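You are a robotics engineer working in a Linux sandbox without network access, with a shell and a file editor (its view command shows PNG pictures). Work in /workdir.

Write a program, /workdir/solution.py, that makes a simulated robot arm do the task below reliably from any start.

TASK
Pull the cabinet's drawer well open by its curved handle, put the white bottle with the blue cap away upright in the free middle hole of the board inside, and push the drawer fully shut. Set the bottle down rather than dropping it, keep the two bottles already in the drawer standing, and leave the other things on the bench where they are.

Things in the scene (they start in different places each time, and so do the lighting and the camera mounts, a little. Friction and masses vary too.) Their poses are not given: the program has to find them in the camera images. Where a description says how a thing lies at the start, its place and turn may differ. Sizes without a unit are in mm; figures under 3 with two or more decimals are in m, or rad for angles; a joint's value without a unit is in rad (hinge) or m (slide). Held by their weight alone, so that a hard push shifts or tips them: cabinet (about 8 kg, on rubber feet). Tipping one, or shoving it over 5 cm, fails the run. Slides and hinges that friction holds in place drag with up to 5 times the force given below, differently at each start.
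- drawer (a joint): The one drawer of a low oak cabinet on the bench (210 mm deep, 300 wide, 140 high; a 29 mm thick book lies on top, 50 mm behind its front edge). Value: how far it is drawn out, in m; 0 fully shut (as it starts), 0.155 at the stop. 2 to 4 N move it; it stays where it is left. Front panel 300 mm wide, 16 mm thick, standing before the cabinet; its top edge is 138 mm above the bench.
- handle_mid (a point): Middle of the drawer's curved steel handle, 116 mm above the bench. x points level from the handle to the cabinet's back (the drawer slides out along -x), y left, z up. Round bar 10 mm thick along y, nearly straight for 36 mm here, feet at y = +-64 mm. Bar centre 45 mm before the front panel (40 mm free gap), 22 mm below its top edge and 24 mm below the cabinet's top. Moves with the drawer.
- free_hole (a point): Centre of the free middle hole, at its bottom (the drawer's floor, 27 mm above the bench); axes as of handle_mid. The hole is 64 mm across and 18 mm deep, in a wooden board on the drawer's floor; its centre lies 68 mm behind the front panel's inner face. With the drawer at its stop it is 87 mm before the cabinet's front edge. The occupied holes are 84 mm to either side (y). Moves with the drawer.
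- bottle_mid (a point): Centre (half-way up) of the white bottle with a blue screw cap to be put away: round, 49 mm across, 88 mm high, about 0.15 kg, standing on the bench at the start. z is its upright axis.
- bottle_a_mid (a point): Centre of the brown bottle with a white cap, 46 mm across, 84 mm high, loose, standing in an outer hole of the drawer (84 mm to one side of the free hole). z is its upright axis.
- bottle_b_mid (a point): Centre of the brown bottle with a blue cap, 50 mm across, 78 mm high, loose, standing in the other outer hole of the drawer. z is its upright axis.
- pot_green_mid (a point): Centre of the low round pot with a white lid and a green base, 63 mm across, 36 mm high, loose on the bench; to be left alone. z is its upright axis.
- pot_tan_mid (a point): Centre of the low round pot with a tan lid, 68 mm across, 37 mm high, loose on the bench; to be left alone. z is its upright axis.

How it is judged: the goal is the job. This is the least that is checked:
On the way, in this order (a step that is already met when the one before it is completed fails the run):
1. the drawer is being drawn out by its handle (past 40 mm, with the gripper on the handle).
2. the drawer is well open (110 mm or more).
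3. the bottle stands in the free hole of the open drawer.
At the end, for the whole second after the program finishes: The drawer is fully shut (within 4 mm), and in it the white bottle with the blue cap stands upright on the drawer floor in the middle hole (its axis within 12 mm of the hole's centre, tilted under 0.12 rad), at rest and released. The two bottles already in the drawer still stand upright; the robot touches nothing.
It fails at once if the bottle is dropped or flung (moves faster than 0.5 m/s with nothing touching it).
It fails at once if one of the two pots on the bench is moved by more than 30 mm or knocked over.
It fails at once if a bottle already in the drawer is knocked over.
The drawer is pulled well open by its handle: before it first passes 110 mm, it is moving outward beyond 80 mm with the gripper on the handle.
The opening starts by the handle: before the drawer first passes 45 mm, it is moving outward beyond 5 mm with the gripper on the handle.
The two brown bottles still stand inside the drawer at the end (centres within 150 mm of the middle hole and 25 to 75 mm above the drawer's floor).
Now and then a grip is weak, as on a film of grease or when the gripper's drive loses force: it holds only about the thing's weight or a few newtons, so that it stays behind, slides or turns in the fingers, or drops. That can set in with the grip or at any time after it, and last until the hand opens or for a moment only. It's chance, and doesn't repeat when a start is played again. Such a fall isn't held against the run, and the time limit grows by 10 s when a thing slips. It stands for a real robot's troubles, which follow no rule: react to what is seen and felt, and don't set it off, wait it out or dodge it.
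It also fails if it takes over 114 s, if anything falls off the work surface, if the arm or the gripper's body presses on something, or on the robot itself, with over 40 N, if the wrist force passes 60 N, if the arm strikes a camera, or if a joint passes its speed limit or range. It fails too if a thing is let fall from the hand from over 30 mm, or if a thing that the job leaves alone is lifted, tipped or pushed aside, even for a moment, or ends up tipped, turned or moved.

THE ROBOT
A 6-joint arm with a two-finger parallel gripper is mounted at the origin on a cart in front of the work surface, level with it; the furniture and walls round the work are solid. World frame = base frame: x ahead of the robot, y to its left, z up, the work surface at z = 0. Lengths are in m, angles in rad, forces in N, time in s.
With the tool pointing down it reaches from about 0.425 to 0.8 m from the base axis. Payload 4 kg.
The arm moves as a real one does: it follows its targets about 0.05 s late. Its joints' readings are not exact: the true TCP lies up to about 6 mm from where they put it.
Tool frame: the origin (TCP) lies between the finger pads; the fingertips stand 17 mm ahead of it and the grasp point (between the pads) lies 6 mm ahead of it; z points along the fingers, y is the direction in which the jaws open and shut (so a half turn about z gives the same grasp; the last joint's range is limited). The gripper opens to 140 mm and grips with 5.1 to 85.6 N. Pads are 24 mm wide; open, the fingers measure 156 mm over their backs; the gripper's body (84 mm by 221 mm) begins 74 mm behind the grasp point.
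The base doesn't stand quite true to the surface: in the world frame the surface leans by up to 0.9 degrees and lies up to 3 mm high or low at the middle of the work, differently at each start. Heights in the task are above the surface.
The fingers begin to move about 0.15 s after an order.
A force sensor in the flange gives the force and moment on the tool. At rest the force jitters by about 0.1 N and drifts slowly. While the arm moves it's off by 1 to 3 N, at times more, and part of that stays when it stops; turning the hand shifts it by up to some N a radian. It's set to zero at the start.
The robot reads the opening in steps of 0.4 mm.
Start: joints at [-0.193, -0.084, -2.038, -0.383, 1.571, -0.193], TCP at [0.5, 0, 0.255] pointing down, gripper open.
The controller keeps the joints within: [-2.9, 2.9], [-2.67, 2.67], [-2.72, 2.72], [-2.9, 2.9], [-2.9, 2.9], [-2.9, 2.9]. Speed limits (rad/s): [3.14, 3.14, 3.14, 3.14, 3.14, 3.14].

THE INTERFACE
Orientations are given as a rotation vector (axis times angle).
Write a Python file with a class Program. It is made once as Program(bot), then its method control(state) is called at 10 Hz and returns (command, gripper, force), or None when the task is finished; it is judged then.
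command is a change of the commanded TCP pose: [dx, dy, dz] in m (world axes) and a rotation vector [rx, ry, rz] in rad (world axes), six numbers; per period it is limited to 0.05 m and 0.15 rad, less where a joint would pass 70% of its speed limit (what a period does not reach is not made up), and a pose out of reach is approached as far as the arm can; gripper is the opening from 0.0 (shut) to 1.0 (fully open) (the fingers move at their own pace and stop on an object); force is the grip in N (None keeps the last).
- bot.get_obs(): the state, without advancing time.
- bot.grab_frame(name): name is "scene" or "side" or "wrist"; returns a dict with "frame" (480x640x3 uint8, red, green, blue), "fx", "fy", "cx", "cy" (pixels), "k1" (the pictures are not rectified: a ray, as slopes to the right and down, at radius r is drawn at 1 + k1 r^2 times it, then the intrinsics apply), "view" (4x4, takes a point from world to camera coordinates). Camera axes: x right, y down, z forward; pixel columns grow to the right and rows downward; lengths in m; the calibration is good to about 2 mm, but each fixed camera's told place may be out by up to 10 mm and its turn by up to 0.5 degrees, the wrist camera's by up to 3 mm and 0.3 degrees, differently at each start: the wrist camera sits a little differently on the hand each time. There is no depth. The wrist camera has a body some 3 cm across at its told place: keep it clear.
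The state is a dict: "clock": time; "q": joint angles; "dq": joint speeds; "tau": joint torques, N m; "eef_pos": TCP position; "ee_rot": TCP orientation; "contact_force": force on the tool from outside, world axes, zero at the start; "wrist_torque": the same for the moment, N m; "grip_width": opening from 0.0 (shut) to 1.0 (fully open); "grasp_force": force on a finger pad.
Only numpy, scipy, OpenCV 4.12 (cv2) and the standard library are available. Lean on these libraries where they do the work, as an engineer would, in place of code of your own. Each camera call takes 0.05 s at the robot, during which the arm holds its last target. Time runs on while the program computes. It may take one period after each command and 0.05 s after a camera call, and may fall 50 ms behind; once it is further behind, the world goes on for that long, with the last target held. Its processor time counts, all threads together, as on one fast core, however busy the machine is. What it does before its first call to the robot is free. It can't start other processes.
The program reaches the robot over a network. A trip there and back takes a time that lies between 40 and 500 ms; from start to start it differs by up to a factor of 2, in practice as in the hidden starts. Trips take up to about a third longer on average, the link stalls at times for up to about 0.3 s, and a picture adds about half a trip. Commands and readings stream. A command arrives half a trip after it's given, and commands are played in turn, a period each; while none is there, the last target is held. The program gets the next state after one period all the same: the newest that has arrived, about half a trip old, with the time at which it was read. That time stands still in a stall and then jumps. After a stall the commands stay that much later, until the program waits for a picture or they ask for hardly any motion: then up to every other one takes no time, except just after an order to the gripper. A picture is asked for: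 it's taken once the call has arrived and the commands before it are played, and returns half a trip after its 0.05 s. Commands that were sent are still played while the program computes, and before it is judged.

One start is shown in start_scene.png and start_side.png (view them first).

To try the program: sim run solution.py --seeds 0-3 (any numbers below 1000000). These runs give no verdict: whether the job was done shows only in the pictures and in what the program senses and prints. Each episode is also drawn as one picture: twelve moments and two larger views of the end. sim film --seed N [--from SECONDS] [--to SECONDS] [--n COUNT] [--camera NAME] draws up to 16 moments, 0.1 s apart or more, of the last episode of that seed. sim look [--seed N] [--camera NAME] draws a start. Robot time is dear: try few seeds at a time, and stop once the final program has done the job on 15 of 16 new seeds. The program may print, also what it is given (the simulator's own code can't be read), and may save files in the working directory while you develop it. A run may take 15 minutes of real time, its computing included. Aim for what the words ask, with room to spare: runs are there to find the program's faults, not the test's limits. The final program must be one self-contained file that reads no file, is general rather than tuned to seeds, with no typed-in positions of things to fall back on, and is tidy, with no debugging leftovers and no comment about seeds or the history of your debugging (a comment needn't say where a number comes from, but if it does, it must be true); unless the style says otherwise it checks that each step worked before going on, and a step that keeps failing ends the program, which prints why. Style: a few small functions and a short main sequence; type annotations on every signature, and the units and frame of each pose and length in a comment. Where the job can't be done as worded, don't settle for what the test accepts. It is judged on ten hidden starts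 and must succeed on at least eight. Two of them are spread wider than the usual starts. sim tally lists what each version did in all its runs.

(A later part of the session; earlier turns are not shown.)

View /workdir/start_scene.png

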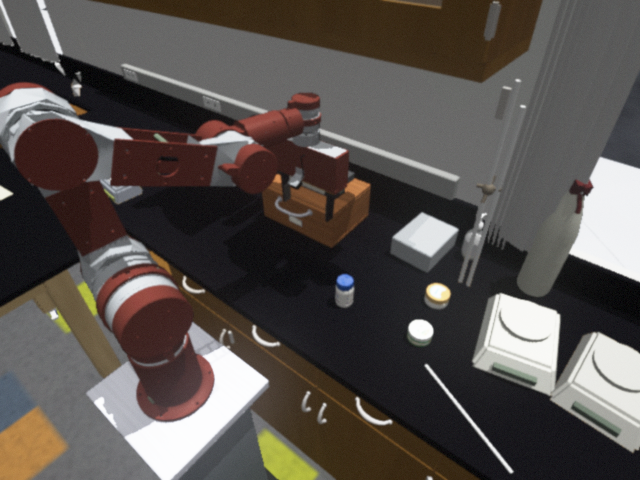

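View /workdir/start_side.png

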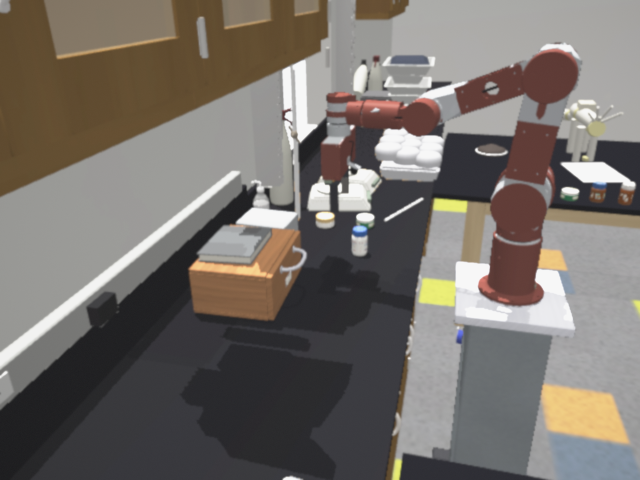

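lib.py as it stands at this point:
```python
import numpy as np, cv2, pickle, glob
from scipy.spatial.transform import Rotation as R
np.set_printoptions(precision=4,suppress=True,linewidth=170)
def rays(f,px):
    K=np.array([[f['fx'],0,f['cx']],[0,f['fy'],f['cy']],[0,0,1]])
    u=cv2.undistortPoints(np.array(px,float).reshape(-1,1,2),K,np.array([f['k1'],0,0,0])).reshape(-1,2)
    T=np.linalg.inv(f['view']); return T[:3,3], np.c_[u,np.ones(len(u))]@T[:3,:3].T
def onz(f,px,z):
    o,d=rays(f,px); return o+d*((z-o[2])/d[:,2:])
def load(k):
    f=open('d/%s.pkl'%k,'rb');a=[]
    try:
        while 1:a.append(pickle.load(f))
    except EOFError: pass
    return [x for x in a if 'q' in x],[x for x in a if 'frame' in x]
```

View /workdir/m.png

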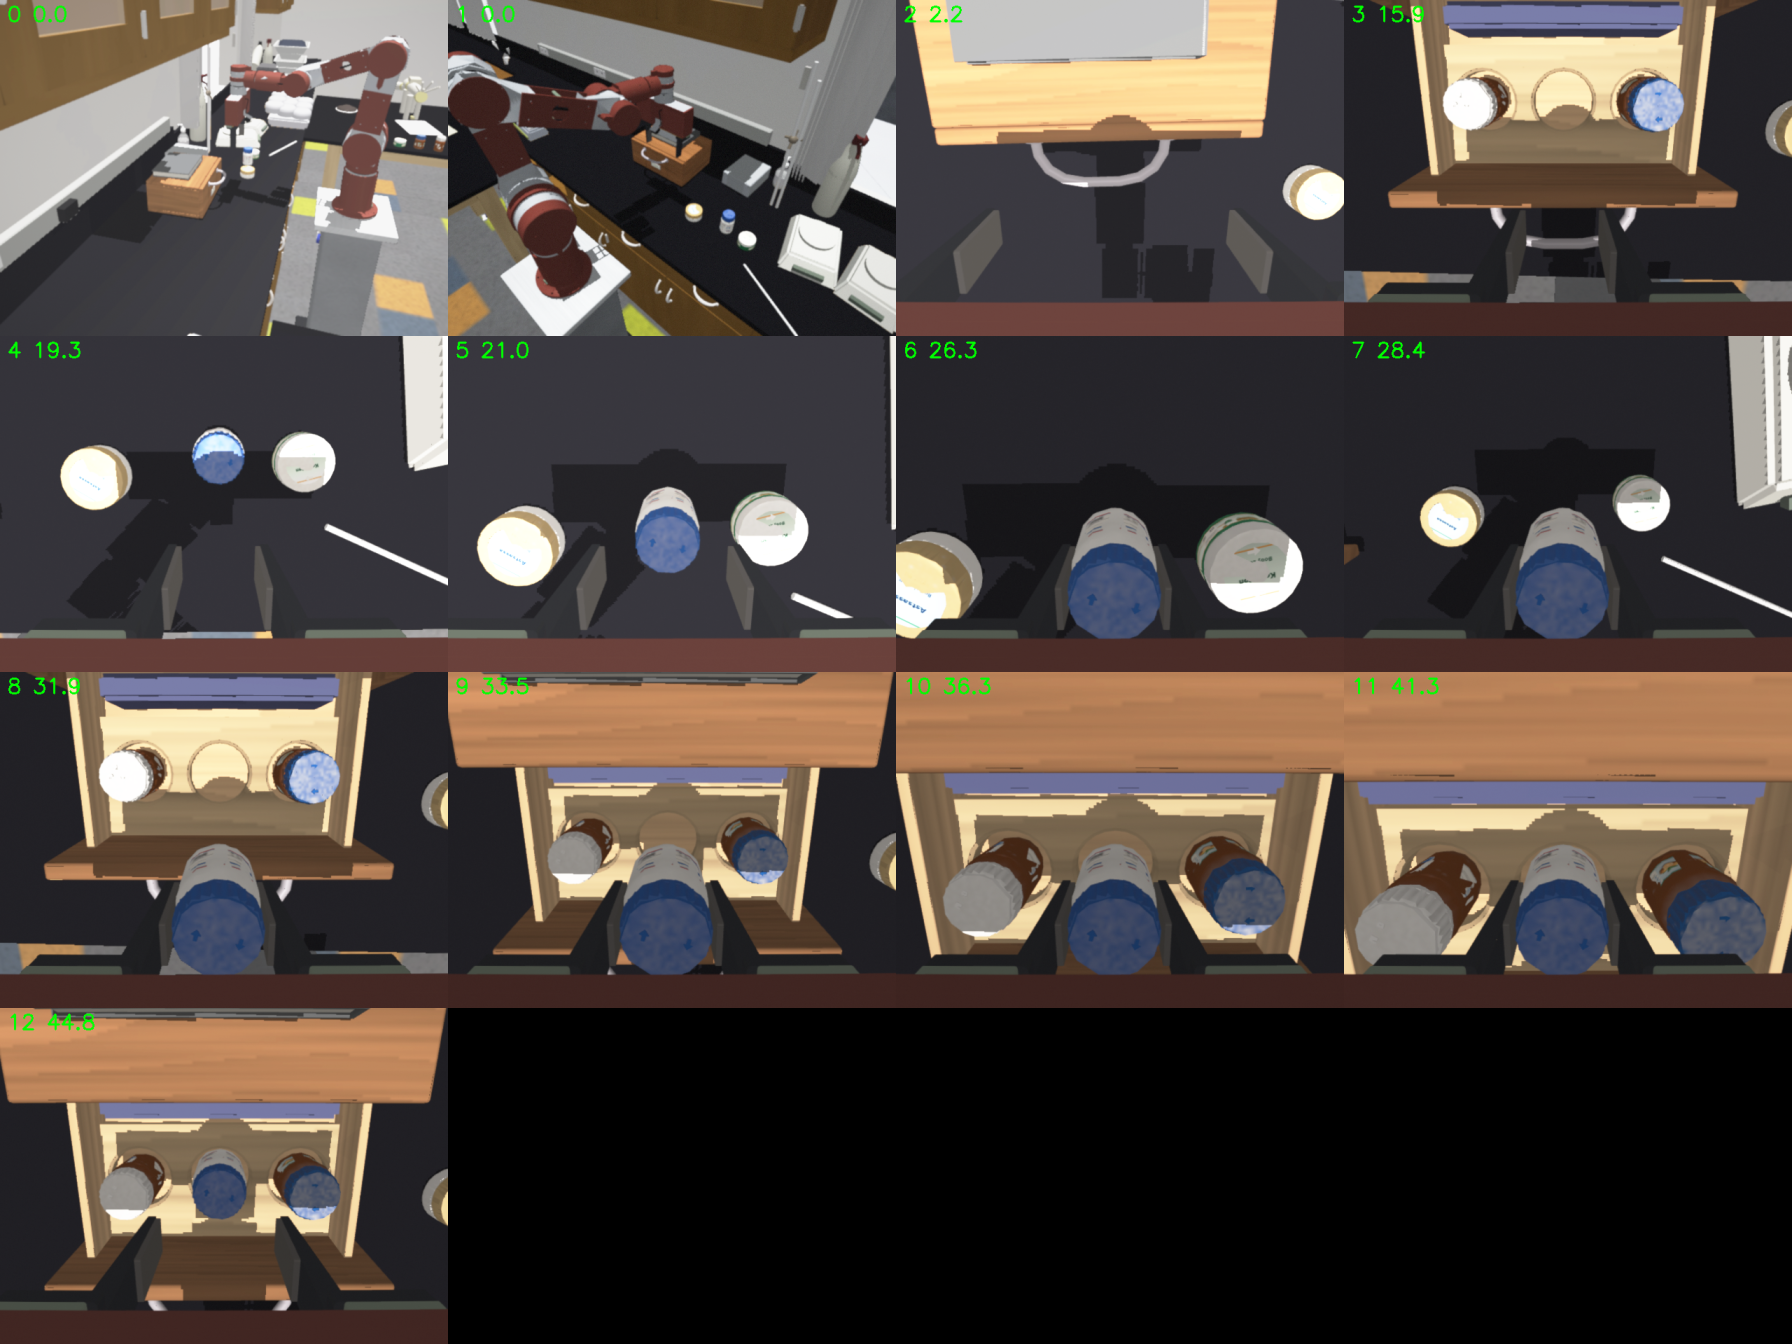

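```bash
cd /workdir; cat > solution.py <<'E'
"""Open the drawer, stand the white bottle in its free hole, and shut the drawer.

Units: m, rad, N, s. Poses are in the world frame unless a comment names another.
The drawer frame has its origin at the handle's middle, x into the cabinet and z up.
Functions that move the robot are generators which yield one command per period.
"""
from typing import Any, Callable, Generator, NamedTuple, Optional

import cv2
import numpy as np
from scipy.optimize import least_squares
from scipy.spatial import ConvexHull
from scipy.spatial.transform import Rotation

Array = np.ndarray
Frame = dict[str, Any]
Colour = tuple[tuple[int, int, int], tuple[int, int, int]]  # lowest and highest HSV
Command = tuple[Array, float, float]
Steps = Generator[Command, None, Any]

# Robot
UP = np.array([0.0, 0.0, 1.0])
PERIOD = 0.1                          # s
START = np.array([0.5, 0.0, 0.255])   # m, world: the TCP's target at the start
STROKE = 0.140                        # m, the jaws' full opening
CAMERA_AHEAD = 0.084                  # m, tool x of the wrist camera
LOOK_Z = 0.255                        # m, world: TCP height for looking, under the wall cupboard
NEAR_RADIUS = 0.39                    # m from the base axis: nearer than this the tool must lean
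TRIES = 3

# Things
HANDLE_Z = 0.116                      # m above the bench
CABINET = np.array([[x, y, z] for y in (-0.15, 0.15) for x, z in  # m, drawer frame: corners
                    ((0.045, -0.111), (0.045, 0.022), (0.061, 0.024), (0.271, 0.024), (0.271, -0.113))])
HOLE = np.array([0.129, 0.0, -0.089])  # m, drawer frame: bottom of the free hole
HOLE_DEPTH = 0.018                    # m
PULL = 0.145                          # m, how far to draw the drawer out
BOTTLE_HEIGHT = 0.088                 # m
GRIP_DEPTH = 0.028                    # m, TCP below the cap's top when gripping
CAP = np.array([[0.023 * np.cos(a), 0.023 * np.sin(a), z]  # m, from the middle of the cap's top
                for a in np.arange(32) * np.pi / 16 for z in (0.0, -0.016)])
OAK: Colour = ((8, 50, 60), (30, 255, 255))
BLUE: Colour = ((92, 45, 45), (117, 255, 255))


class Failure(Exception):
    """A step cannot be done; the message says why."""


class Drawer(NamedTuple):
    handle: Array  # m, world: the handle's middle
    yaw: float     # rad about world z

    @property
    def inward(self) -> Array:
        """Unit vector (world) along which the drawer shuts."""
        return turn(self.yaw).apply([1.0, 0.0, 0.0])

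    def to_world(self, points: Array) -> Array:
        """Points (m, drawer frame) in the world frame."""
        return self.handle + turn(self.yaw).apply(points)

    def slid(self, distance: float) -> "Drawer":
        """This drawer moved inward by distance (m)."""
        return Drawer(self.handle + distance * self.inward, self.yaw)


def turn(yaw: float) -> Rotation:
    """Rotation by yaw (rad) about world z."""
    return Rotation.from_euler("z", yaw)


def down(yaw: float) -> Rotation:
    """Tool orientation (world): fingers down, camera side towards yaw (rad)."""
    return turn(yaw) * Rotation.from_euler("x", np.pi)


def at_height(point: Array, z: float) -> Array:
    """The point (m, world) moved vertically to the height z (m, world)."""
    return np.array([point[0], point[1], z])


# ---------------------------------------------------------------- motion

class Arm:
    """Keeps the commanded TCP pose and the newest reading, and makes the basic motions."""

    def __init__(self, bot: Any) -> None:
        self.bot = bot
        self.state: dict[str, Any] = {}
        self.pos, self.rot = START, down(0.0)      # commanded TCP pose (m, world)
        self.opening, self.squeeze = STROKE, 25.0  # commanded jaw gap (m) and grip (N)

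    @property
    def gap(self) -> float:
        """Measured jaw gap (m)."""
        return self.state["grip_width"] * STROKE

    def step(self, pos: Array, rot: Rotation) -> Command:
        """The command that takes the target to this pose (m, world)."""
        change = np.r_[pos - self.pos, (rot * self.rot.inv()).as_rotvec()]
        self.pos, self.rot = pos, rot
        return change, self.opening / STROKE, self.squeeze

    def wait(self, seconds: float, until: Callable[[], bool] = lambda: False) -> Steps:
        """Hold still for at most this long; returns whether the condition came true."""
        for _ in range(round(seconds / PERIOD)):
            yield self.step(self.pos, self.rot)
            if until():
                return True
        return False

    def path(self, pos: Array, rot: Rotation, speed: float) -> list[tuple[Array, Rotation]]:
        """Poses (m, world), one per period, on an eased straight line at a mean speed (m/s)."""
        shift, twist = pos - self.pos, (rot * self.rot.inv()).as_rotvec()
        seconds = 0.3 + max(np.linalg.norm(shift) / speed, np.linalg.norm(twist) / 0.9)
        shares = (1 - np.cos(np.linspace(0, np.pi, round(seconds / PERIOD) + 1)[1:])) / 2
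        return [(self.pos + s * shift, Rotation.from_rotvec(s * twist) * self.rot) for s in shares]

    def move(self, pos: Array, rot: Optional[Rotation] = None, speed: float = 0.22) -> Steps:
        """Move through free space to a pose (m, world) at a mean speed (m/s)."""
        for pose in self.path(pos, self.rot if rot is None else rot, speed):
            yield self.step(*pose)

    def arrive(self) -> Steps:
        """Wait until the readings show the TCP within 3 mm of its target."""
        if not (yield from self.wait(2.5, lambda: np.linalg.norm(self.state["eef_pos"] - self.pos) < 0.003)):
            raise Failure(f"the arm does not reach {self.pos.round(3)}")

    def creep(self, direction: Array, distance: float, lead: float, force: float) -> Steps:
        """Feel along a direction (world) for up to distance (m); returns whether the resistance
        rose by force (N). The target is never more than lead (m) ahead of the readings, which
        bounds the contact force however late they come."""
        start, read, tare = self.pos, self.state["eef_pos"], self.state["contact_force"]
        sent = 0.0  # m along the direction
        for _ in range(round((1.5 + distance / lead) / PERIOD)):
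            gone = (self.state["eef_pos"] - read) @ direction
            if (tare - self.state["contact_force"]) @ direction > force:
                return True
            if gone > distance:
                break
            sent = min(sent + lead / 4, max(gone, 0.0) + lead)
            yield self.step(start + sent * direction, self.rot)
        return False

    def grip(self, size: float) -> Steps:
        """Close the jaws; returns whether they stopped on a thing of this size (m)."""
        self.opening = 0.0
        yield from self.wait(2.0, lambda: self.gap < size + 0.003)
        yield from self.wait(0.3)
        return abs(self.gap - size) < 0.005

    def release(self, opening: float) -> Steps:
        """Open the jaws to a gap (m)."""
        self.opening = opening
        if not (yield from self.wait(3.0, lambda: self.gap > opening - 0.004)):
            raise Failure("the jaws do not open")

    def look(self) -> Steps:
        """Let the arm come to rest and return a wrist picture."""
        yield from self.wait(0.3)
        return self.bot.grab_frame("wrist")


# ---------------------------------------------------------------- vision

def slopes(frame: Frame, pixels: Array) -> Array:
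    """Rays through pixels, as slopes to the right and down (camera frame)."""
    matrix = np.array([[frame["fx"], 0, frame["cx"]], [0, frame["fy"], frame["cy"]], [0, 0, 1]])
    pixels = np.asarray(pixels, float).reshape(-1, 1, 2)
    return cv2.undistortPoints(pixels, matrix, np.array([frame["k1"], 0, 0, 0])).reshape(-1, 2)


def on_level(frame: Frame, pixels: Array, z: float) -> Array:
    """Points (m, world) where the rays through pixels meet the height z (m, world)."""
    camera = np.linalg.inv(frame["view"])
    rays = np.insert(slopes(frame, pixels), 2, 1.0, axis=1) @ camera[:3, :3].T
    return camera[:3, 3] + rays * (z - camera[2, 3]) / rays[:, 2:]


def on_bench(point: Array) -> bool:
    """Whether a point (m, world) lies over the part of the bench before the robot."""
    return 0.27 < point[0] < 0.95 and abs(point[1]) < 0.7


def outlines(frame: Frame, colour: Colour, z: float, where: Callable[[Array], bool]) -> list[Array]:
    """Outlines (pixels), largest first, of the patches of a colour whose middle, taken
    to lie at the height z (m, world), is at an accepted place (m, world)."""
    mask = cv2.inRange(cv2.cvtColor(frame["frame"], cv2.COLOR_RGB2HSV), *colour)
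    mask[cv2.absdiff(frame["frame"][..., 0], frame["frame"][..., 2]) < 28] = 0  # tinted greys
    mask = cv2.morphologyEx(mask, cv2.MORPH_OPEN, np.ones((3, 3), np.uint8))
    found = [c[:, 0] for c in cv2.findContours(mask, cv2.RETR_EXTERNAL, cv2.CHAIN_APPROX_NONE)[0]]
    found = [c for c in found if len(c) > 20 and where(on_level(frame, c.mean(0), z)[0])]
    return sorted(found, key=cv2.contourArea, reverse=True)


def fit_shape(frame: Frame, edges: list[Array], shape: Callable[[Array], Array],
              guess: Array, least: int) -> Optional[Array]:
    """Parameters at which a convex shape (corners in m, world) fills the outlines (pixels).
    None unless at least `least` pixels agree and they pin down every parameter."""
    if not edges:
        return None
    pixels = np.vstack(edges)
    normals = np.vstack([np.roll(c, -3, 0) - np.roll(c, 3, 0) for c in edges])[:, ::-1] * [-1, 1]
    inside = np.all((pixels > 1) & (pixels < np.array(frame["frame"].shape[1::-1]) - 2), axis=1)
    rays = slopes(frame, pixels)

    def compare(params: Array) -> tuple[Array, Array]:
        """Each edge's distance (pixels) outside the silhouette, and whether both face alike."""
        corners = shape(params) @ frame["view"][:3, :3].T + frame["view"][:3, 3]
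        sides = ConvexHull(corners[:, :2] / corners[:, 2:]).equations
        distances = rays @ sides[:, :2].T + sides[:, 2]
        alike = np.sum(normals * sides[distances.argmax(1), :2], 1) > 0.85 * np.hypot(*normals.T)
        return distances.max(1) * frame["fx"] + 0.5, alike & inside

    for gate in (60, 30, 10, 2):  # pixels
        distance, alike = compare(guess)
        used = alike & (abs(distance) < gate)
        if used.sum() < (least if gate == 2 else 10):
            return None
        fit = least_squares(lambda p: compare(p)[0][used], guess, loss="cauchy",
                            f_scale=max(gate / 6, 1), x_scale=0.01, max_nfev=12)
        guess = fit.x
    return guess if np.linalg.svd(fit.jac, compute_uv=False)[-1] > 300 else None


def spot_drawer(frame: Frame) -> Drawer:
    """Rough pose of the shut drawer from a fixed camera."""
    for edge in outlines(frame, OAK, 0.07, on_bench)[:2]:
        guess = on_level(frame, edge.mean(0), 0.07)[0] - CABINET.mean(0)
        fit = fit_shape(frame, [edge], lambda p: Drawer(at_height(p, HANDLE_Z), p[2]).to_world(CABINET),
                        np.r_[guess[:2], 0.0], 80)
        if fit is not None:
            return Drawer(at_height(fit, HANDLE_Z), fit[2])
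    raise Failure("the cabinet is not in sight")


def spot_cap(frame: Frame, z: float, where: Callable[[Array], bool]) -> Optional[Array]:
    """Rough top (m, world) of the largest blue cap at an accepted place and the height z (m, world)."""
    edges = outlines(frame, BLUE, z - 0.008, where)
    return at_height(on_level(frame, edges[0].mean(0), z - 0.008)[0], z) if edges else None


def fit_cap(frame: Frame, guess: Array, radius: float) -> Optional[Array]:
    """Top (m, world) of an upright blue cap seen within radius (m) of the guess (m, world)."""
    def near(point: Array) -> bool:
        return np.linalg.norm((point - guess)[:2]) < radius

    rough = spot_cap(frame, guess[2], near)
    if rough is None:
        return None
    return fit_shape(frame, outlines(frame, BLUE, guess[2], near), lambda p: CAP + p, rough, 100)


# ---------------------------------------------------------------- drawer

def find_drawer(arm: Arm, drawer: Drawer) -> Steps:
    """Refine the shut drawer's rough pose with the wrist camera, from above the handle."""
    for _ in range(TRIES + 1):
        yield from arm.move(at_height(drawer.handle, LOOK_Z), down(drawer.yaw))
        frame = yield from arm.look()
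        fit = fit_shape(frame, outlines(frame, OAK, HANDLE_Z, on_bench),
                        lambda p: Drawer(p[:3], p[3]).to_world(CABINET), np.r_[drawer.handle, drawer.yaw], 450)
        print("DBG drawer", drawer, fit)
        if fit is None or abs(fit[2] - HANDLE_Z) > 0.02:
            drawer = drawer.slid(0.01)
            continue
        centred = np.linalg.norm((fit[:3] - drawer.handle)[:2]) < 0.025
        drawer = Drawer(fit[:3], fit[3])
        if centred:
            return drawer
    raise Failure("the wrist camera cannot make out the cabinet")


def see_opening(arm: Arm, shut: Drawer, expected: float) -> Steps:
    """Return how far the drawer stands out (m), seen from above its expected opening (m)."""
    yield from arm.move(at_height(shut.slid(-expected).handle, LOOK_Z), down(shut.yaw))
    frame = yield from arm.look()
    edges = outlines(frame, OAK, HANDLE_Z, on_bench)
    for guess in expected + np.array([0.0, 0.04, -0.04, 0.08]):
        fit = fit_shape(frame, edges, lambda p: shut.slid(-p[0]).to_world(CABINET), np.array([guess]), 250)
        if fit is not None:
            print("DBG opening", expected, fit, arm.state["clock"])
            return fit[0]
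    raise Failure("the drawer's front is not in sight")


def handle_pose(drawer: Drawer) -> tuple[Array, Rotation]:
    """TCP pose (m, world) with the jaws across the handle's bar. Near the base the
    hand leans about the bar, so that the elbow need not fold to its limit."""
    lean = np.clip((NEAR_RADIUS - np.hypot(*drawer.handle[:2])) * 4, 0.0, 0.3)  # rad
    return drawer.handle + 0.004 * UP, turn(drawer.yaw) * Rotation.from_euler("y", lean) * down(np.pi / 2)


def slide_drawer(arm: Arm, drawer: Drawer, distance: float) -> Steps:
    """Grip the handle and move it inward by distance (m), giving way to forces
    across the slide. Returns whether the handle is still between the jaws."""
    pos, rot = handle_pose(drawer)
    arm.opening = 0.045
    yield from arm.move(pos + 0.06 * UP, rot)
    yield from arm.move(pos, speed=0.08)
    yield from arm.arrive()
    tare = arm.state["contact_force"]
    if not (yield from arm.grip(0.010)):
        return False
    give, clock = np.zeros(3), arm.state["clock"]  # m, world: offset from the planned line
    for pos, rot in arm.path(*handle_pose(drawer.slid(distance)), speed=0.045):
        if arm.state["clock"] > clock:
            force, clock = arm.state["contact_force"] - tare, arm.state["clock"]
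            give += 2.5e-5 * (force - (force @ drawer.inward) * drawer.inward)
        yield arm.step(pos + give, rot)
    yield from arm.wait(0.8)
    print("DBG slide", give, arm.state["contact_force"] - tare, arm.gap, arm.state["eef_pos"] - pos)
    return arm.gap > 0.005


def leave_handle(arm: Arm) -> Steps:
    """Let go of the handle and rise clear of the cabinet."""
    yield from arm.release(0.040)
    yield from arm.move(arm.pos + 0.07 * UP)


def open_drawer(arm: Arm, shut: Drawer) -> Steps:
    """Pull the drawer out by its handle and return its opening (m)."""
    opening = 0.005  # m: a grip a little outward can't press the drawer into the cabinet
    for _ in range(TRIES):
        held = yield from slide_drawer(arm, shut.slid(-opening), opening - PULL)
        yield from leave_handle(arm)
        opening = yield from see_opening(arm, shut, PULL if held else opening + 0.04)
        if opening > PULL - 0.015:
            return opening
    raise Failure("the drawer does not come open")


def shut_drawer(arm: Arm, shut: Drawer, opening: float) -> Steps:
    """Push the drawer in from its opening (m) until its stop is felt and it is seen shut."""
    for _ in range(TRIES):
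        held = yield from slide_drawer(arm, shut.slid(-max(opening, 0.005)), max(opening - 0.007, 0.0))
        if held:
            felt = yield from arm.creep(shut.inward, 0.018, lead=0.0011, force=8.0)
            print("DBG felt", felt, (arm.state["eef_pos"] - shut.handle) @ shut.inward)
            yield arm.step(arm.pos - 0.001 * shut.inward, arm.rot)
        yield from leave_handle(arm)
        opening = yield from see_opening(arm, shut, 0.0 if held else opening / 2)
        if opening < 0.002:
            return
    raise Failure("the drawer does not shut")


# ---------------------------------------------------------------- bottle

def grasp_yaw(frame: Frame, cap: Array, drawer: Drawer) -> float:
    """Tool yaw (rad, world) for gripping under the cap (m, world) that keeps the fingers
    off the bright things on the dark bench and the gripper's body off the cabinet."""
    value = frame["frame"][::4, ::4].max(axis=2)
    things = on_level(frame, 4 * np.argwhere(value >= min(np.median(value) + 45, value.max()))[:, ::-1], 0.04)
    things = things[np.linalg.norm((things - cap)[:, :2], axis=1) > 0.037]
    walls = drawer.to_world(np.array([[x, y, 0] for x in np.arange(0.045, 0.42, 0.01) for y in (-0.15, 0.15)]))

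    def room(points: Array, yaw: float, half_size: tuple[float, float]) -> float:
        """Level distance (m), up to 30 mm, from a box (m, tool frame) to points (m, world)."""
        outside = np.maximum(abs((points - cap) @ turn(yaw).as_matrix())[:, :2] - half_size, 0)
        return np.linalg.norm(outside, axis=1).min(initial=0.03)

    return max(drawer.yaw + np.radians(np.arange(-90, 91, 15)), key=lambda yaw: min(
        room(things, yaw, (0.012, 0.046)), room(walls, yaw, (0.042, 0.111))) - 0.003 * abs(yaw - drawer.yaw))


def approach_bottle(arm: Arm, rough: Array, drawer: Drawer) -> Steps:
    """Bring the open hand over the bottle near rough (m, world); returns its cap's top (m, world)."""
    arm.opening = 0.075
    yield from arm.move(at_height(rough - 0.8 * CAMERA_AHEAD * drawer.inward, 0.21), down(drawer.yaw))
    frame = yield from arm.look()
    cap = fit_cap(frame, rough, 0.06)
    if cap is None:
        raise Failure("no upright bottle where it was seen")
    yield from arm.move(cap + 0.06 * UP, down(grasp_yaw(frame, cap, drawer)))
    print("DBG cap", rough, cap, grasp_yaw(frame, cap, drawer) - drawer.yaw)
    return cap


def see_hold(arm: Arm) -> Steps:
    """Return the cap's top in the hand (m, tool frame), or None if the bottle is not held."""
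    cap = fit_cap((yield from arm.look()), arm.pos + GRIP_DEPTH * UP, 0.035)
    yield from arm.wait(PERIOD)
    print("DBG hold", None if cap is None else arm.rot.inv().apply(cap - arm.pos), arm.gap, arm.state["grasp_force"], arm.state["clock"])
    return None if cap is None or arm.gap < 0.035 else arm.rot.inv().apply(cap - arm.pos)


def pick_bottle(arm: Arm, cap: Array) -> Steps:
    """Grip the bottle under its cap (m, world) and lift it a little, afresh if it slips.
    Returns the cap's top in the hand (m, tool frame)."""
    for _ in range(TRIES):
        cap = fit_cap((yield from arm.look()), cap, 0.04)
        if cap is None:
            raise Failure("lost the bottle")
        grasp = cap - GRIP_DEPTH * UP
        yield from arm.move(grasp, speed=0.1)
        yield from arm.arrive()
        if (yield from arm.grip(0.048)):
            yield from arm.move(grasp + 0.02 * UP, speed=0.08)
            hold = yield from see_hold(arm)
            if hold is not None and np.linalg.norm((hold + GRIP_DEPTH * UP)[::2]) < 0.006:
                return hold
            yield from arm.creep(-UP, 0.016, lead=0.004, force=4.0)
        yield from arm.release(0.075)
        yield from arm.move(cap + 0.04 * UP)
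    raise Failure("the bottle keeps slipping")


def place_bottle(arm: Arm, hold: Array, drawer: Drawer) -> Steps:
    """Carry the bottle, its cap at hold (m, tool frame), to the hole and set it down."""
    rot = down(drawer.yaw)
    seated = drawer.to_world(HOLE) + BOTTLE_HEIGHT * UP  # m, world: the cap's top when put away
    goal = seated - rot.apply(hold)
    yield from arm.move(at_height(arm.pos, goal[2] + 0.13))
    yield from arm.move(goal + 0.13 * UP, rot)
    yield from arm.move(goal + (HOLE_DEPTH + 0.02) * UP, speed=0.12)
    hold = yield from see_hold(arm)
    if hold is None:
        raise Failure("lost the bottle on the way")
    goal = seated - rot.apply(hold)
    yield from arm.move(goal + (HOLE_DEPTH + 0.005) * UP, speed=0.05)
    yield from arm.arrive()
    felt = yield from arm.creep(-UP, HOLE_DEPTH + 0.012, lead=0.004, force=4.0)
    print("DBG set", felt, arm.state["eef_pos"] - goal)
    yield arm.step(at_height(arm.pos, arm.state["eef_pos"][2] - 0.001), rot)
    yield from arm.release(0.070)
    yield from arm.move(seated + 0.08 * UP, speed=0.15)
    cap = fit_cap((yield from arm.look()), seated, 0.045)
    print("DBG seated", cap - seated)


def main(arm: Arm) -> Steps:
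    """The whole job."""
    cap = spot_cap(arm.bot.grab_frame("scene"), BOTTLE_HEIGHT, on_bench)
    shut = yield from find_drawer(arm, spot_drawer(arm.bot.grab_frame("side")))
    opening = yield from open_drawer(arm, shut)
    drawer = shut.slid(-opening)
    cap = yield from approach_bottle(arm, cap, drawer)
    hold = yield from pick_bottle(arm, cap)
    yield from place_bottle(arm, hold, drawer)
    yield from shut_drawer(arm, shut, opening)
    print("Done: the bottle is put away and the drawer is shut.")


class Program:
    def __init__(self, bot: Any) -> None:
        self.arm = Arm(bot)
        self.steps = main(self.arm)

    def control(self, state: dict[str, Any]) -> Optional[Command]:
        self.arm.state = state
        try:
            return next(self.steps, None)
        except Failure as reason:
            print(f"Stopped: {reason}.")
            return None
E
cat > go.sh <<'E'
cat solution.py tail.py > dev.py; sim run dev.py --seeds $1 | sed 's/(forces smoothed.*limit)//' | tee o.txt
E
sh go.sh 1,3,10,11
```

```text
seed 1: ran (59.68 s)
  peaks : {'wrist_N': 28.31, 'joint_speed': 0.4}
  printed:
    log r147493
    DBG drawer Drawer(handle=array([0.5074, 0.1458, 0.116 ]), yaw=np.float64(0.15691422505546856)) [0.5076 0.1447 0.1076 0.1635]
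    DBG slide [-0.0001  0.0005 -0.0011] [8.3031 1.4847 0.116 ] 0.009305425032037592 [0.0026 0.0011 0.0026]
    DBG opening 0.145 [0.144] 15.375
    DBG cap [ 0.4698 -0.4756  0.088 ] [ 0.4618 -0.4722  0.0853] -0.5235987755982988
    DBG hold [ 0.0006 -0.0021 -0.029 ] 0.04730257724619109 25.000000559084583 25.9417
    DBG hold [ 0.0007 -0.0019 -0.0284] 0.04730257724619109 24.99987247880199 32.0583
    DBG set True [0.0014 0.0003 0.0041]
    DBG seated [-0.0011  0.0002 -0.0003]
    DBG slide [ 0.     -0.0002  0.0025] [-6.809  -2.0864  0.3085] 0.009305425032037592 [-0.0033 -0.0014 -0.001 ]
    DBG felt True 0.0020569536251767674
    DBG opening 0.0 [0.0001] 57.575
    Done: the bottle is put away and the drawer is shut.
seed 3: ran (2.2 s)
  peaks : {'wrist_N': 0.08, 'joint_speed': 0.0}
  printed:
    log r041666
    Stopped: the cabinet is not in sight.
seed 10: ran (2.4 s)
  peaks : {'wrist_N': 0.08, 'joint_speed': 0.0}
  printed:
    log r077022
    Stopped: the cabinet is not in sight.
seed 11: ran (2.18 s)
  peaks : {'wrist_N': 0.44, 'joint_speed': 0.0}
  printed:
    log r194712
    Stopped: the cabinet is not in sight.
seed 1 drawn, picture: /workdir/pics/film_14_1.png
4 run
```

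```bash
cd /workdir; python3 - <<'E'
s=open('solution.py').read()
s=s.replace("guess: Array, least: int) ->","guess: Array, least: int, spread: float = 0.003) ->")
s=s.replace("and they pin down every parameter.","and pin each parameter to spread (m or rad).")
s=s.replace("np.r_[guess[:2], 0.0], 80)","np.r_[guess[:2], 0.0], 80, spread=0.05)")
open('solution.py','w').write(s)
E
python3 -c "
from lib import *
import solution as S
for f in [pickle.load(open(p,'rb'))['side'] for p in sorted(glob.glob('d/s*'))]+[[f for f in load(p[2:-4])[1] if f['name']=='side'][0] for p in glob.glob('d/r*')]: print(S.spot_drawer(f))
" && sh go.sh 10,11,20,23,4,5
```

```text
Drawer(handle=array([0.5718, 0.0967, 0.116 ]), yaw=np.float64(0.17560942235765611))
Drawer(handle=array([0.5073, 0.1459, 0.116 ]), yaw=np.float64(0.1568578717747495))
Traceback (most recent call last):
  File "<string>", line 4, in <module>
    for f in [pickle.load(open(p,'rb'))['side'] for p in sorted(glob.glob('d/s*'))]+[[f for f in load(p[2:-4])[1] if f['name']=='side'][0] for p in glob.glob('d/r*')]: print(S.spot_drawer(f))
                                                                                                                                                                              ~~~~~~~~~~~~~^^^
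  File "/workdir/solution.py", line 235, in spot_drawer
    raise Failure("the cabinet is not in sight")
solution.Failure: the cabinet is not in sight
```

```bash
cd /workdir; sed -i 's/\[-1\] > 300 else/[-1] > 1 \/ spread else/' solution.py
cat > t2.py <<'E'
from lib import *
import solution as S
for f in [pickle.load(open(p,'rb'))['side'] for p in sorted(glob.glob('d/s*'))]+[[f for f in load(p[2:-4])[1] if f['name']=='side'][0] for p in glob.glob('d/r*')]: print(S.spot_drawer(f))
E
python3 t2.py && sh go.sh 10,11,20,23,4,5
```

```text
Drawer(handle=array([0.5718, 0.0967, 0.116 ]), yaw=np.float64(0.17560942235765611))
Drawer(handle=array([0.5073, 0.1459, 0.116 ]), yaw=np.float64(0.1568578717747495))
Drawer(handle=array([0.5488, 0.191 , 0.116 ]), yaw=np.float64(0.013170840273144602))
Drawer(handle=array([0.5866, 0.1611, 0.116 ]), yaw=np.float64(0.041466400250355986))
Drawer(handle=array([0.507 , 0.0926, 0.116 ]), yaw=np.float64(-0.16169052083029886))
Drawer(handle=array([0.5444, 0.1612, 0.116 ]), yaw=np.float64(-0.0005805905287217598))
Drawer(handle=array([0.5074, 0.1458, 0.116 ]), yaw=np.float64(0.15691422505546856))
Drawer(handle=array([0.5337, 0.0969, 0.116 ]), yaw=np.float64(0.0053589184655015104))
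Drawer(handle=array([0.507 , 0.0926, 0.116 ]), yaw=np.float64(-0.16131329627473834))
Drawer(handle=array([0.5487, 0.1916, 0.116 ]), yaw=np.float64(0.011443061020832526))
Drawer(handle=array([0.5337, 0.0969, 0.116 ]), yaw=np.float64(0.005175488538971878))
seed 10: ran (58.83 s)
  peaks : {'wrist_N': 27.48, 'joint_speed': 0.39}
  printed:
    log r077022
    DBG drawer Drawer(handle=array([0.5487, 0.1916, 0.116 ]), yaw=np.float64(0.011443061020832526)) [0.5467 0.1681 0.1084 0.0208]
    DBG slide [-0.      0.0008 -0.0016] [6.7936 0.71   0.3577] 0.009305425032037592 [0.0029 0.0006 0.0021]
    DBG opening 0.145 [0.144] 15.1833
    DBG cap [ 0.5538 -0.431   0.088 ] [ 0.5423 -0.4322  0.0802] -0.7853981633974483
    DBG hold [ 0.0004 -0.0021 -0.028 ] 0.04769030328919266 24.99999922933057 25.7917
    DBG hold [ 0.0004 -0.0019 -0.0272] 0.04769030328919266 25.00020042381948 31.7417
    DBG set True [0.0007 0.0001 0.0025]
    DBG seated [-0.0008 -0.0001 -0.0016]
    DBG slide [ 0.     -0.0008  0.0028] [-6.6947 -1.1612  1.5614] 0.009305425032037592 [-0.0036 -0.0007 -0.0008]
    DBG felt True 0.0021695947929535444
    DBG opening 0.0 [0.0001] 56.8083
    Done: the bottle is put away and the drawer is shut.
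seed 11: ran (52.59 s)
  peaks : {'wrist_N': 30.41, 'joint_speed': 0.39}
  printed:
    log r194712
    DBG drawer Drawer(handle=array([0.507 , 0.0926, 0.116 ]), yaw=np.float64(-0.16131329627473834)) [ 0.4801  0.0905  0.1047 -0.1708]
    DBG drawer Drawer(handle=array([0.4801, 0.0905, 0.1047]), yaw=np.float64(-0.17075585412366473)) [ 0.4801  0.0906  0.1044 -0.1701]
    DBG slide [ 0.      0.0002 -0.    ] [ 4.9819 -2.2032 -1.8996] 0.009305425032037592 [-0.0002  0.0001  0.0002]
    DBG opening 0.145 [0.1476] 15.2417
    DBG cap [ 0.3805 -0.2738  0.088 ] [ 0.3873 -0.2681  0.0821] 0.0
    DBG hold [ 0.0003  0.0006 -0.0277] 0.04691485120318953 25.000430479992417 23.7333
    DBG hold [ 0.0002  0.0007 -0.0267] 0.04691485120318953 24.999971924340514 28.575
    DBG set True [ 0.0012 -0.      0.002 ]
    DBG seated [-0.0005  0.0003 -0.0021]
    DBG slide [-0.     -0.0002  0.0012] [-3.3436  1.9861 -0.1382] 0.009305425032037592 [ 0.0001 -0.0003  0.0018]
    DBG felt True 0.003033916655011608
    DBG opening 0.0 [0.] 50.7167
    Done: the bottle is put away and the drawer is shut.
seed 20: ran (53.08 s)
  peaks : {'wrist_N': 33.17, 'joint_speed': 0.39}
  printed:
    log r700103
    DBG drawer Drawer(handle=array([0.5443, 0.1613, 0.116 ]), yaw=np.float64(-0.0012793160057234499)) [0.5252 0.1668 0.1088 0.0086]
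    DBG slide [-0.      0.0008 -0.0039] [ 8.98    0.3095 -2.6623] 0.009305425032037592 [ 0.0026  0.0003 -0.0005]
    DBG opening 0.145 [0.1426] 14.4833
    DBG cap [ 0.5021 -0.3362  0.088 ] [ 0.4924 -0.3291  0.0894] -0.5235987755982988
    DBG hold [ 0.0001  0.     -0.0268] 0.04691485120318953 25.000157045928972 23.6333
    DBG hold [ 0.0004  0.0001 -0.0267] 0.04691485120318953 24.999874276763876 29.075
    DBG set True [0.0008 0.0001 0.0025]
    DBG seated [-0.0008  0.0009 -0.0006]
    DBG slide [ 0.     -0.0014  0.0042] [-9.388  -0.3876  3.3707] 0.009305425032037592 [-0.0031 -0.0004  0.0016]
    DBG felt True 0.0011969835670085412
    DBG opening 0.0 [0.] 51.2167
    Done: the bottle is put away and the drawer is shut.
seed 23: ran (52.21 s)
  peaks : {'wrist_N': 28.66, 'joint_speed': 0.41}
  printed:
    log r436019
    DBG drawer Drawer(handle=array([0.5718, 0.0967, 0.116 ]), yaw=np.float64(0.17573621424668148)) [0.5638 0.0889 0.1131 0.1679]
    DBG slide [ 0.     -0.0002 -0.0025] [ 7.4471  1.8071 -1.3573] 0.009305425032037592 [0.0018 0.0006 0.0003]
    DBG opening 0.145 [0.1445] 14.3417
    DBG cap [ 0.3846 -0.2573  0.088 ] [ 0.3804 -0.2584  0.0906] 0.0
    DBG hold [-0.0001  0.0002 -0.0251] 0.04730257724619109 25.000428328639828 22.6833
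    DBG hold [-0.0004  0.0001 -0.023 ] 0.04730257724619109 24.999449710012414 27.55
    DBG set True [0.0006 0.     0.0014]
    DBG seated [-0.0002 -0.0001 -0.0006]
    DBG slide [-0.      0.0001  0.0036] [-5.9538 -1.4669  3.3751] 0.009305425032037592 [-0.0023 -0.0007  0.0011]
    DBG felt True 0.0018942472657110711
    DBG opening 0.0 [0.0001] 50.3083
    Done: the bottle is put away and the drawer is shut.
seed 4: ran (55.4 s)
  peaks : {'wrist_N': 27.43, 'joint_speed': 0.39}
  printed:
    log r368726
    DBG drawer Drawer(handle=array([0.5646, 0.1591, 0.116 ]), yaw=np.float64(0.003853807193698024)) [ 0.5639  0.1463  0.1073 -0.0106]
    DBG slide [ 0.      0.001  -0.0021] [6.863  1.0815 0.1358] 0.009305425032037592 [0.0032 0.0007 0.0018]
    DBG opening 0.145 [0.1416] 15.05
    DBG cap [ 0.4338 -0.1587  0.088 ] [ 0.436  -0.1664  0.173 ] 0.0
    DBG hold [ 0.0005 -0.0003 -0.0242] 0.04691485120318953 24.999755100220682 24.4833
    DBG hold [-0.     -0.0002 -0.0222] 0.04691485120318953 24.99986743440104 29.2667
    DBG set True [0.001  0.0001 0.0019]
    DBG seated [-0.0005  0.0002 -0.0019]
    DBG slide [-0.     -0.0013  0.002 ] [-7.6969 -0.3654  0.2284] 0.008917698989036027 [-0.0029 -0.0007 -0.0008]
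    DBG felt True 0.00014406986600390631
    DBG opening 0.0 [0.0002] 53.3417
    Done: the bottle is put away and the drawer is shut.
seed 5: ran (51.95 s)
  peaks : {'wrist_N': 24.47, 'joint_speed': 0.39}
  printed:
    log r890258
    DBG drawer Drawer(handle=array([0.6388, 0.1598, 0.116 ]), yaw=np.float64(-0.08285178866973641)) [ 0.6337  0.157   0.1081 -0.0774]
    DBG slide [0.     0.0002 0.0003] [ 2.5199 -2.7478  3.3419] 0.009305425032037592 [0.0001 0.0002 0.0009]
    DBG opening 0.145 [0.1428] 14.65
    DBG cap [ 0.535  -0.4148  0.088 ] [ 0.5366 -0.4144  0.0748] 0.2617993877991494
    DBG hold [-0.0004  0.0008 -0.0263] 0.046527125160187956 24.99998437518343 23.95
    DBG hold [-0.0001  0.001  -0.026 ] 0.046527125160187956 24.999753854961 29.775
    DBG set True [0.0011 0.0001 0.0003]
    DBG seated [ 0.0004  0.0003 -0.0012]
    DBG slide [ 0.      0.0002 -0.0008] [-4.4712 -0.63   -0.2051] 0.009305425032037592 [ 0.0003 -0.0001 -0.    ]
    DBG felt True -0.001545997380795154
    DBG opening 0.0 [0.0001] 50.1
    Done: the bottle is put away and the drawer is shut.
seed 4 drawn, picture: /workdir/pics/film_20_4.png
seed 5 drawn, picture: /workdir/pics/film_20_5.png
seed 10 drawn, picture: /workdir/pics/film_20_10.png
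seed 11 drawn, picture: /workdir/pics/film_20_11.png
seed 20 drawn, picture: /workdir/pics/film_20_20.png
seed 23 drawn, picture: /workdir/pics/film_20_23.png
6 run
```

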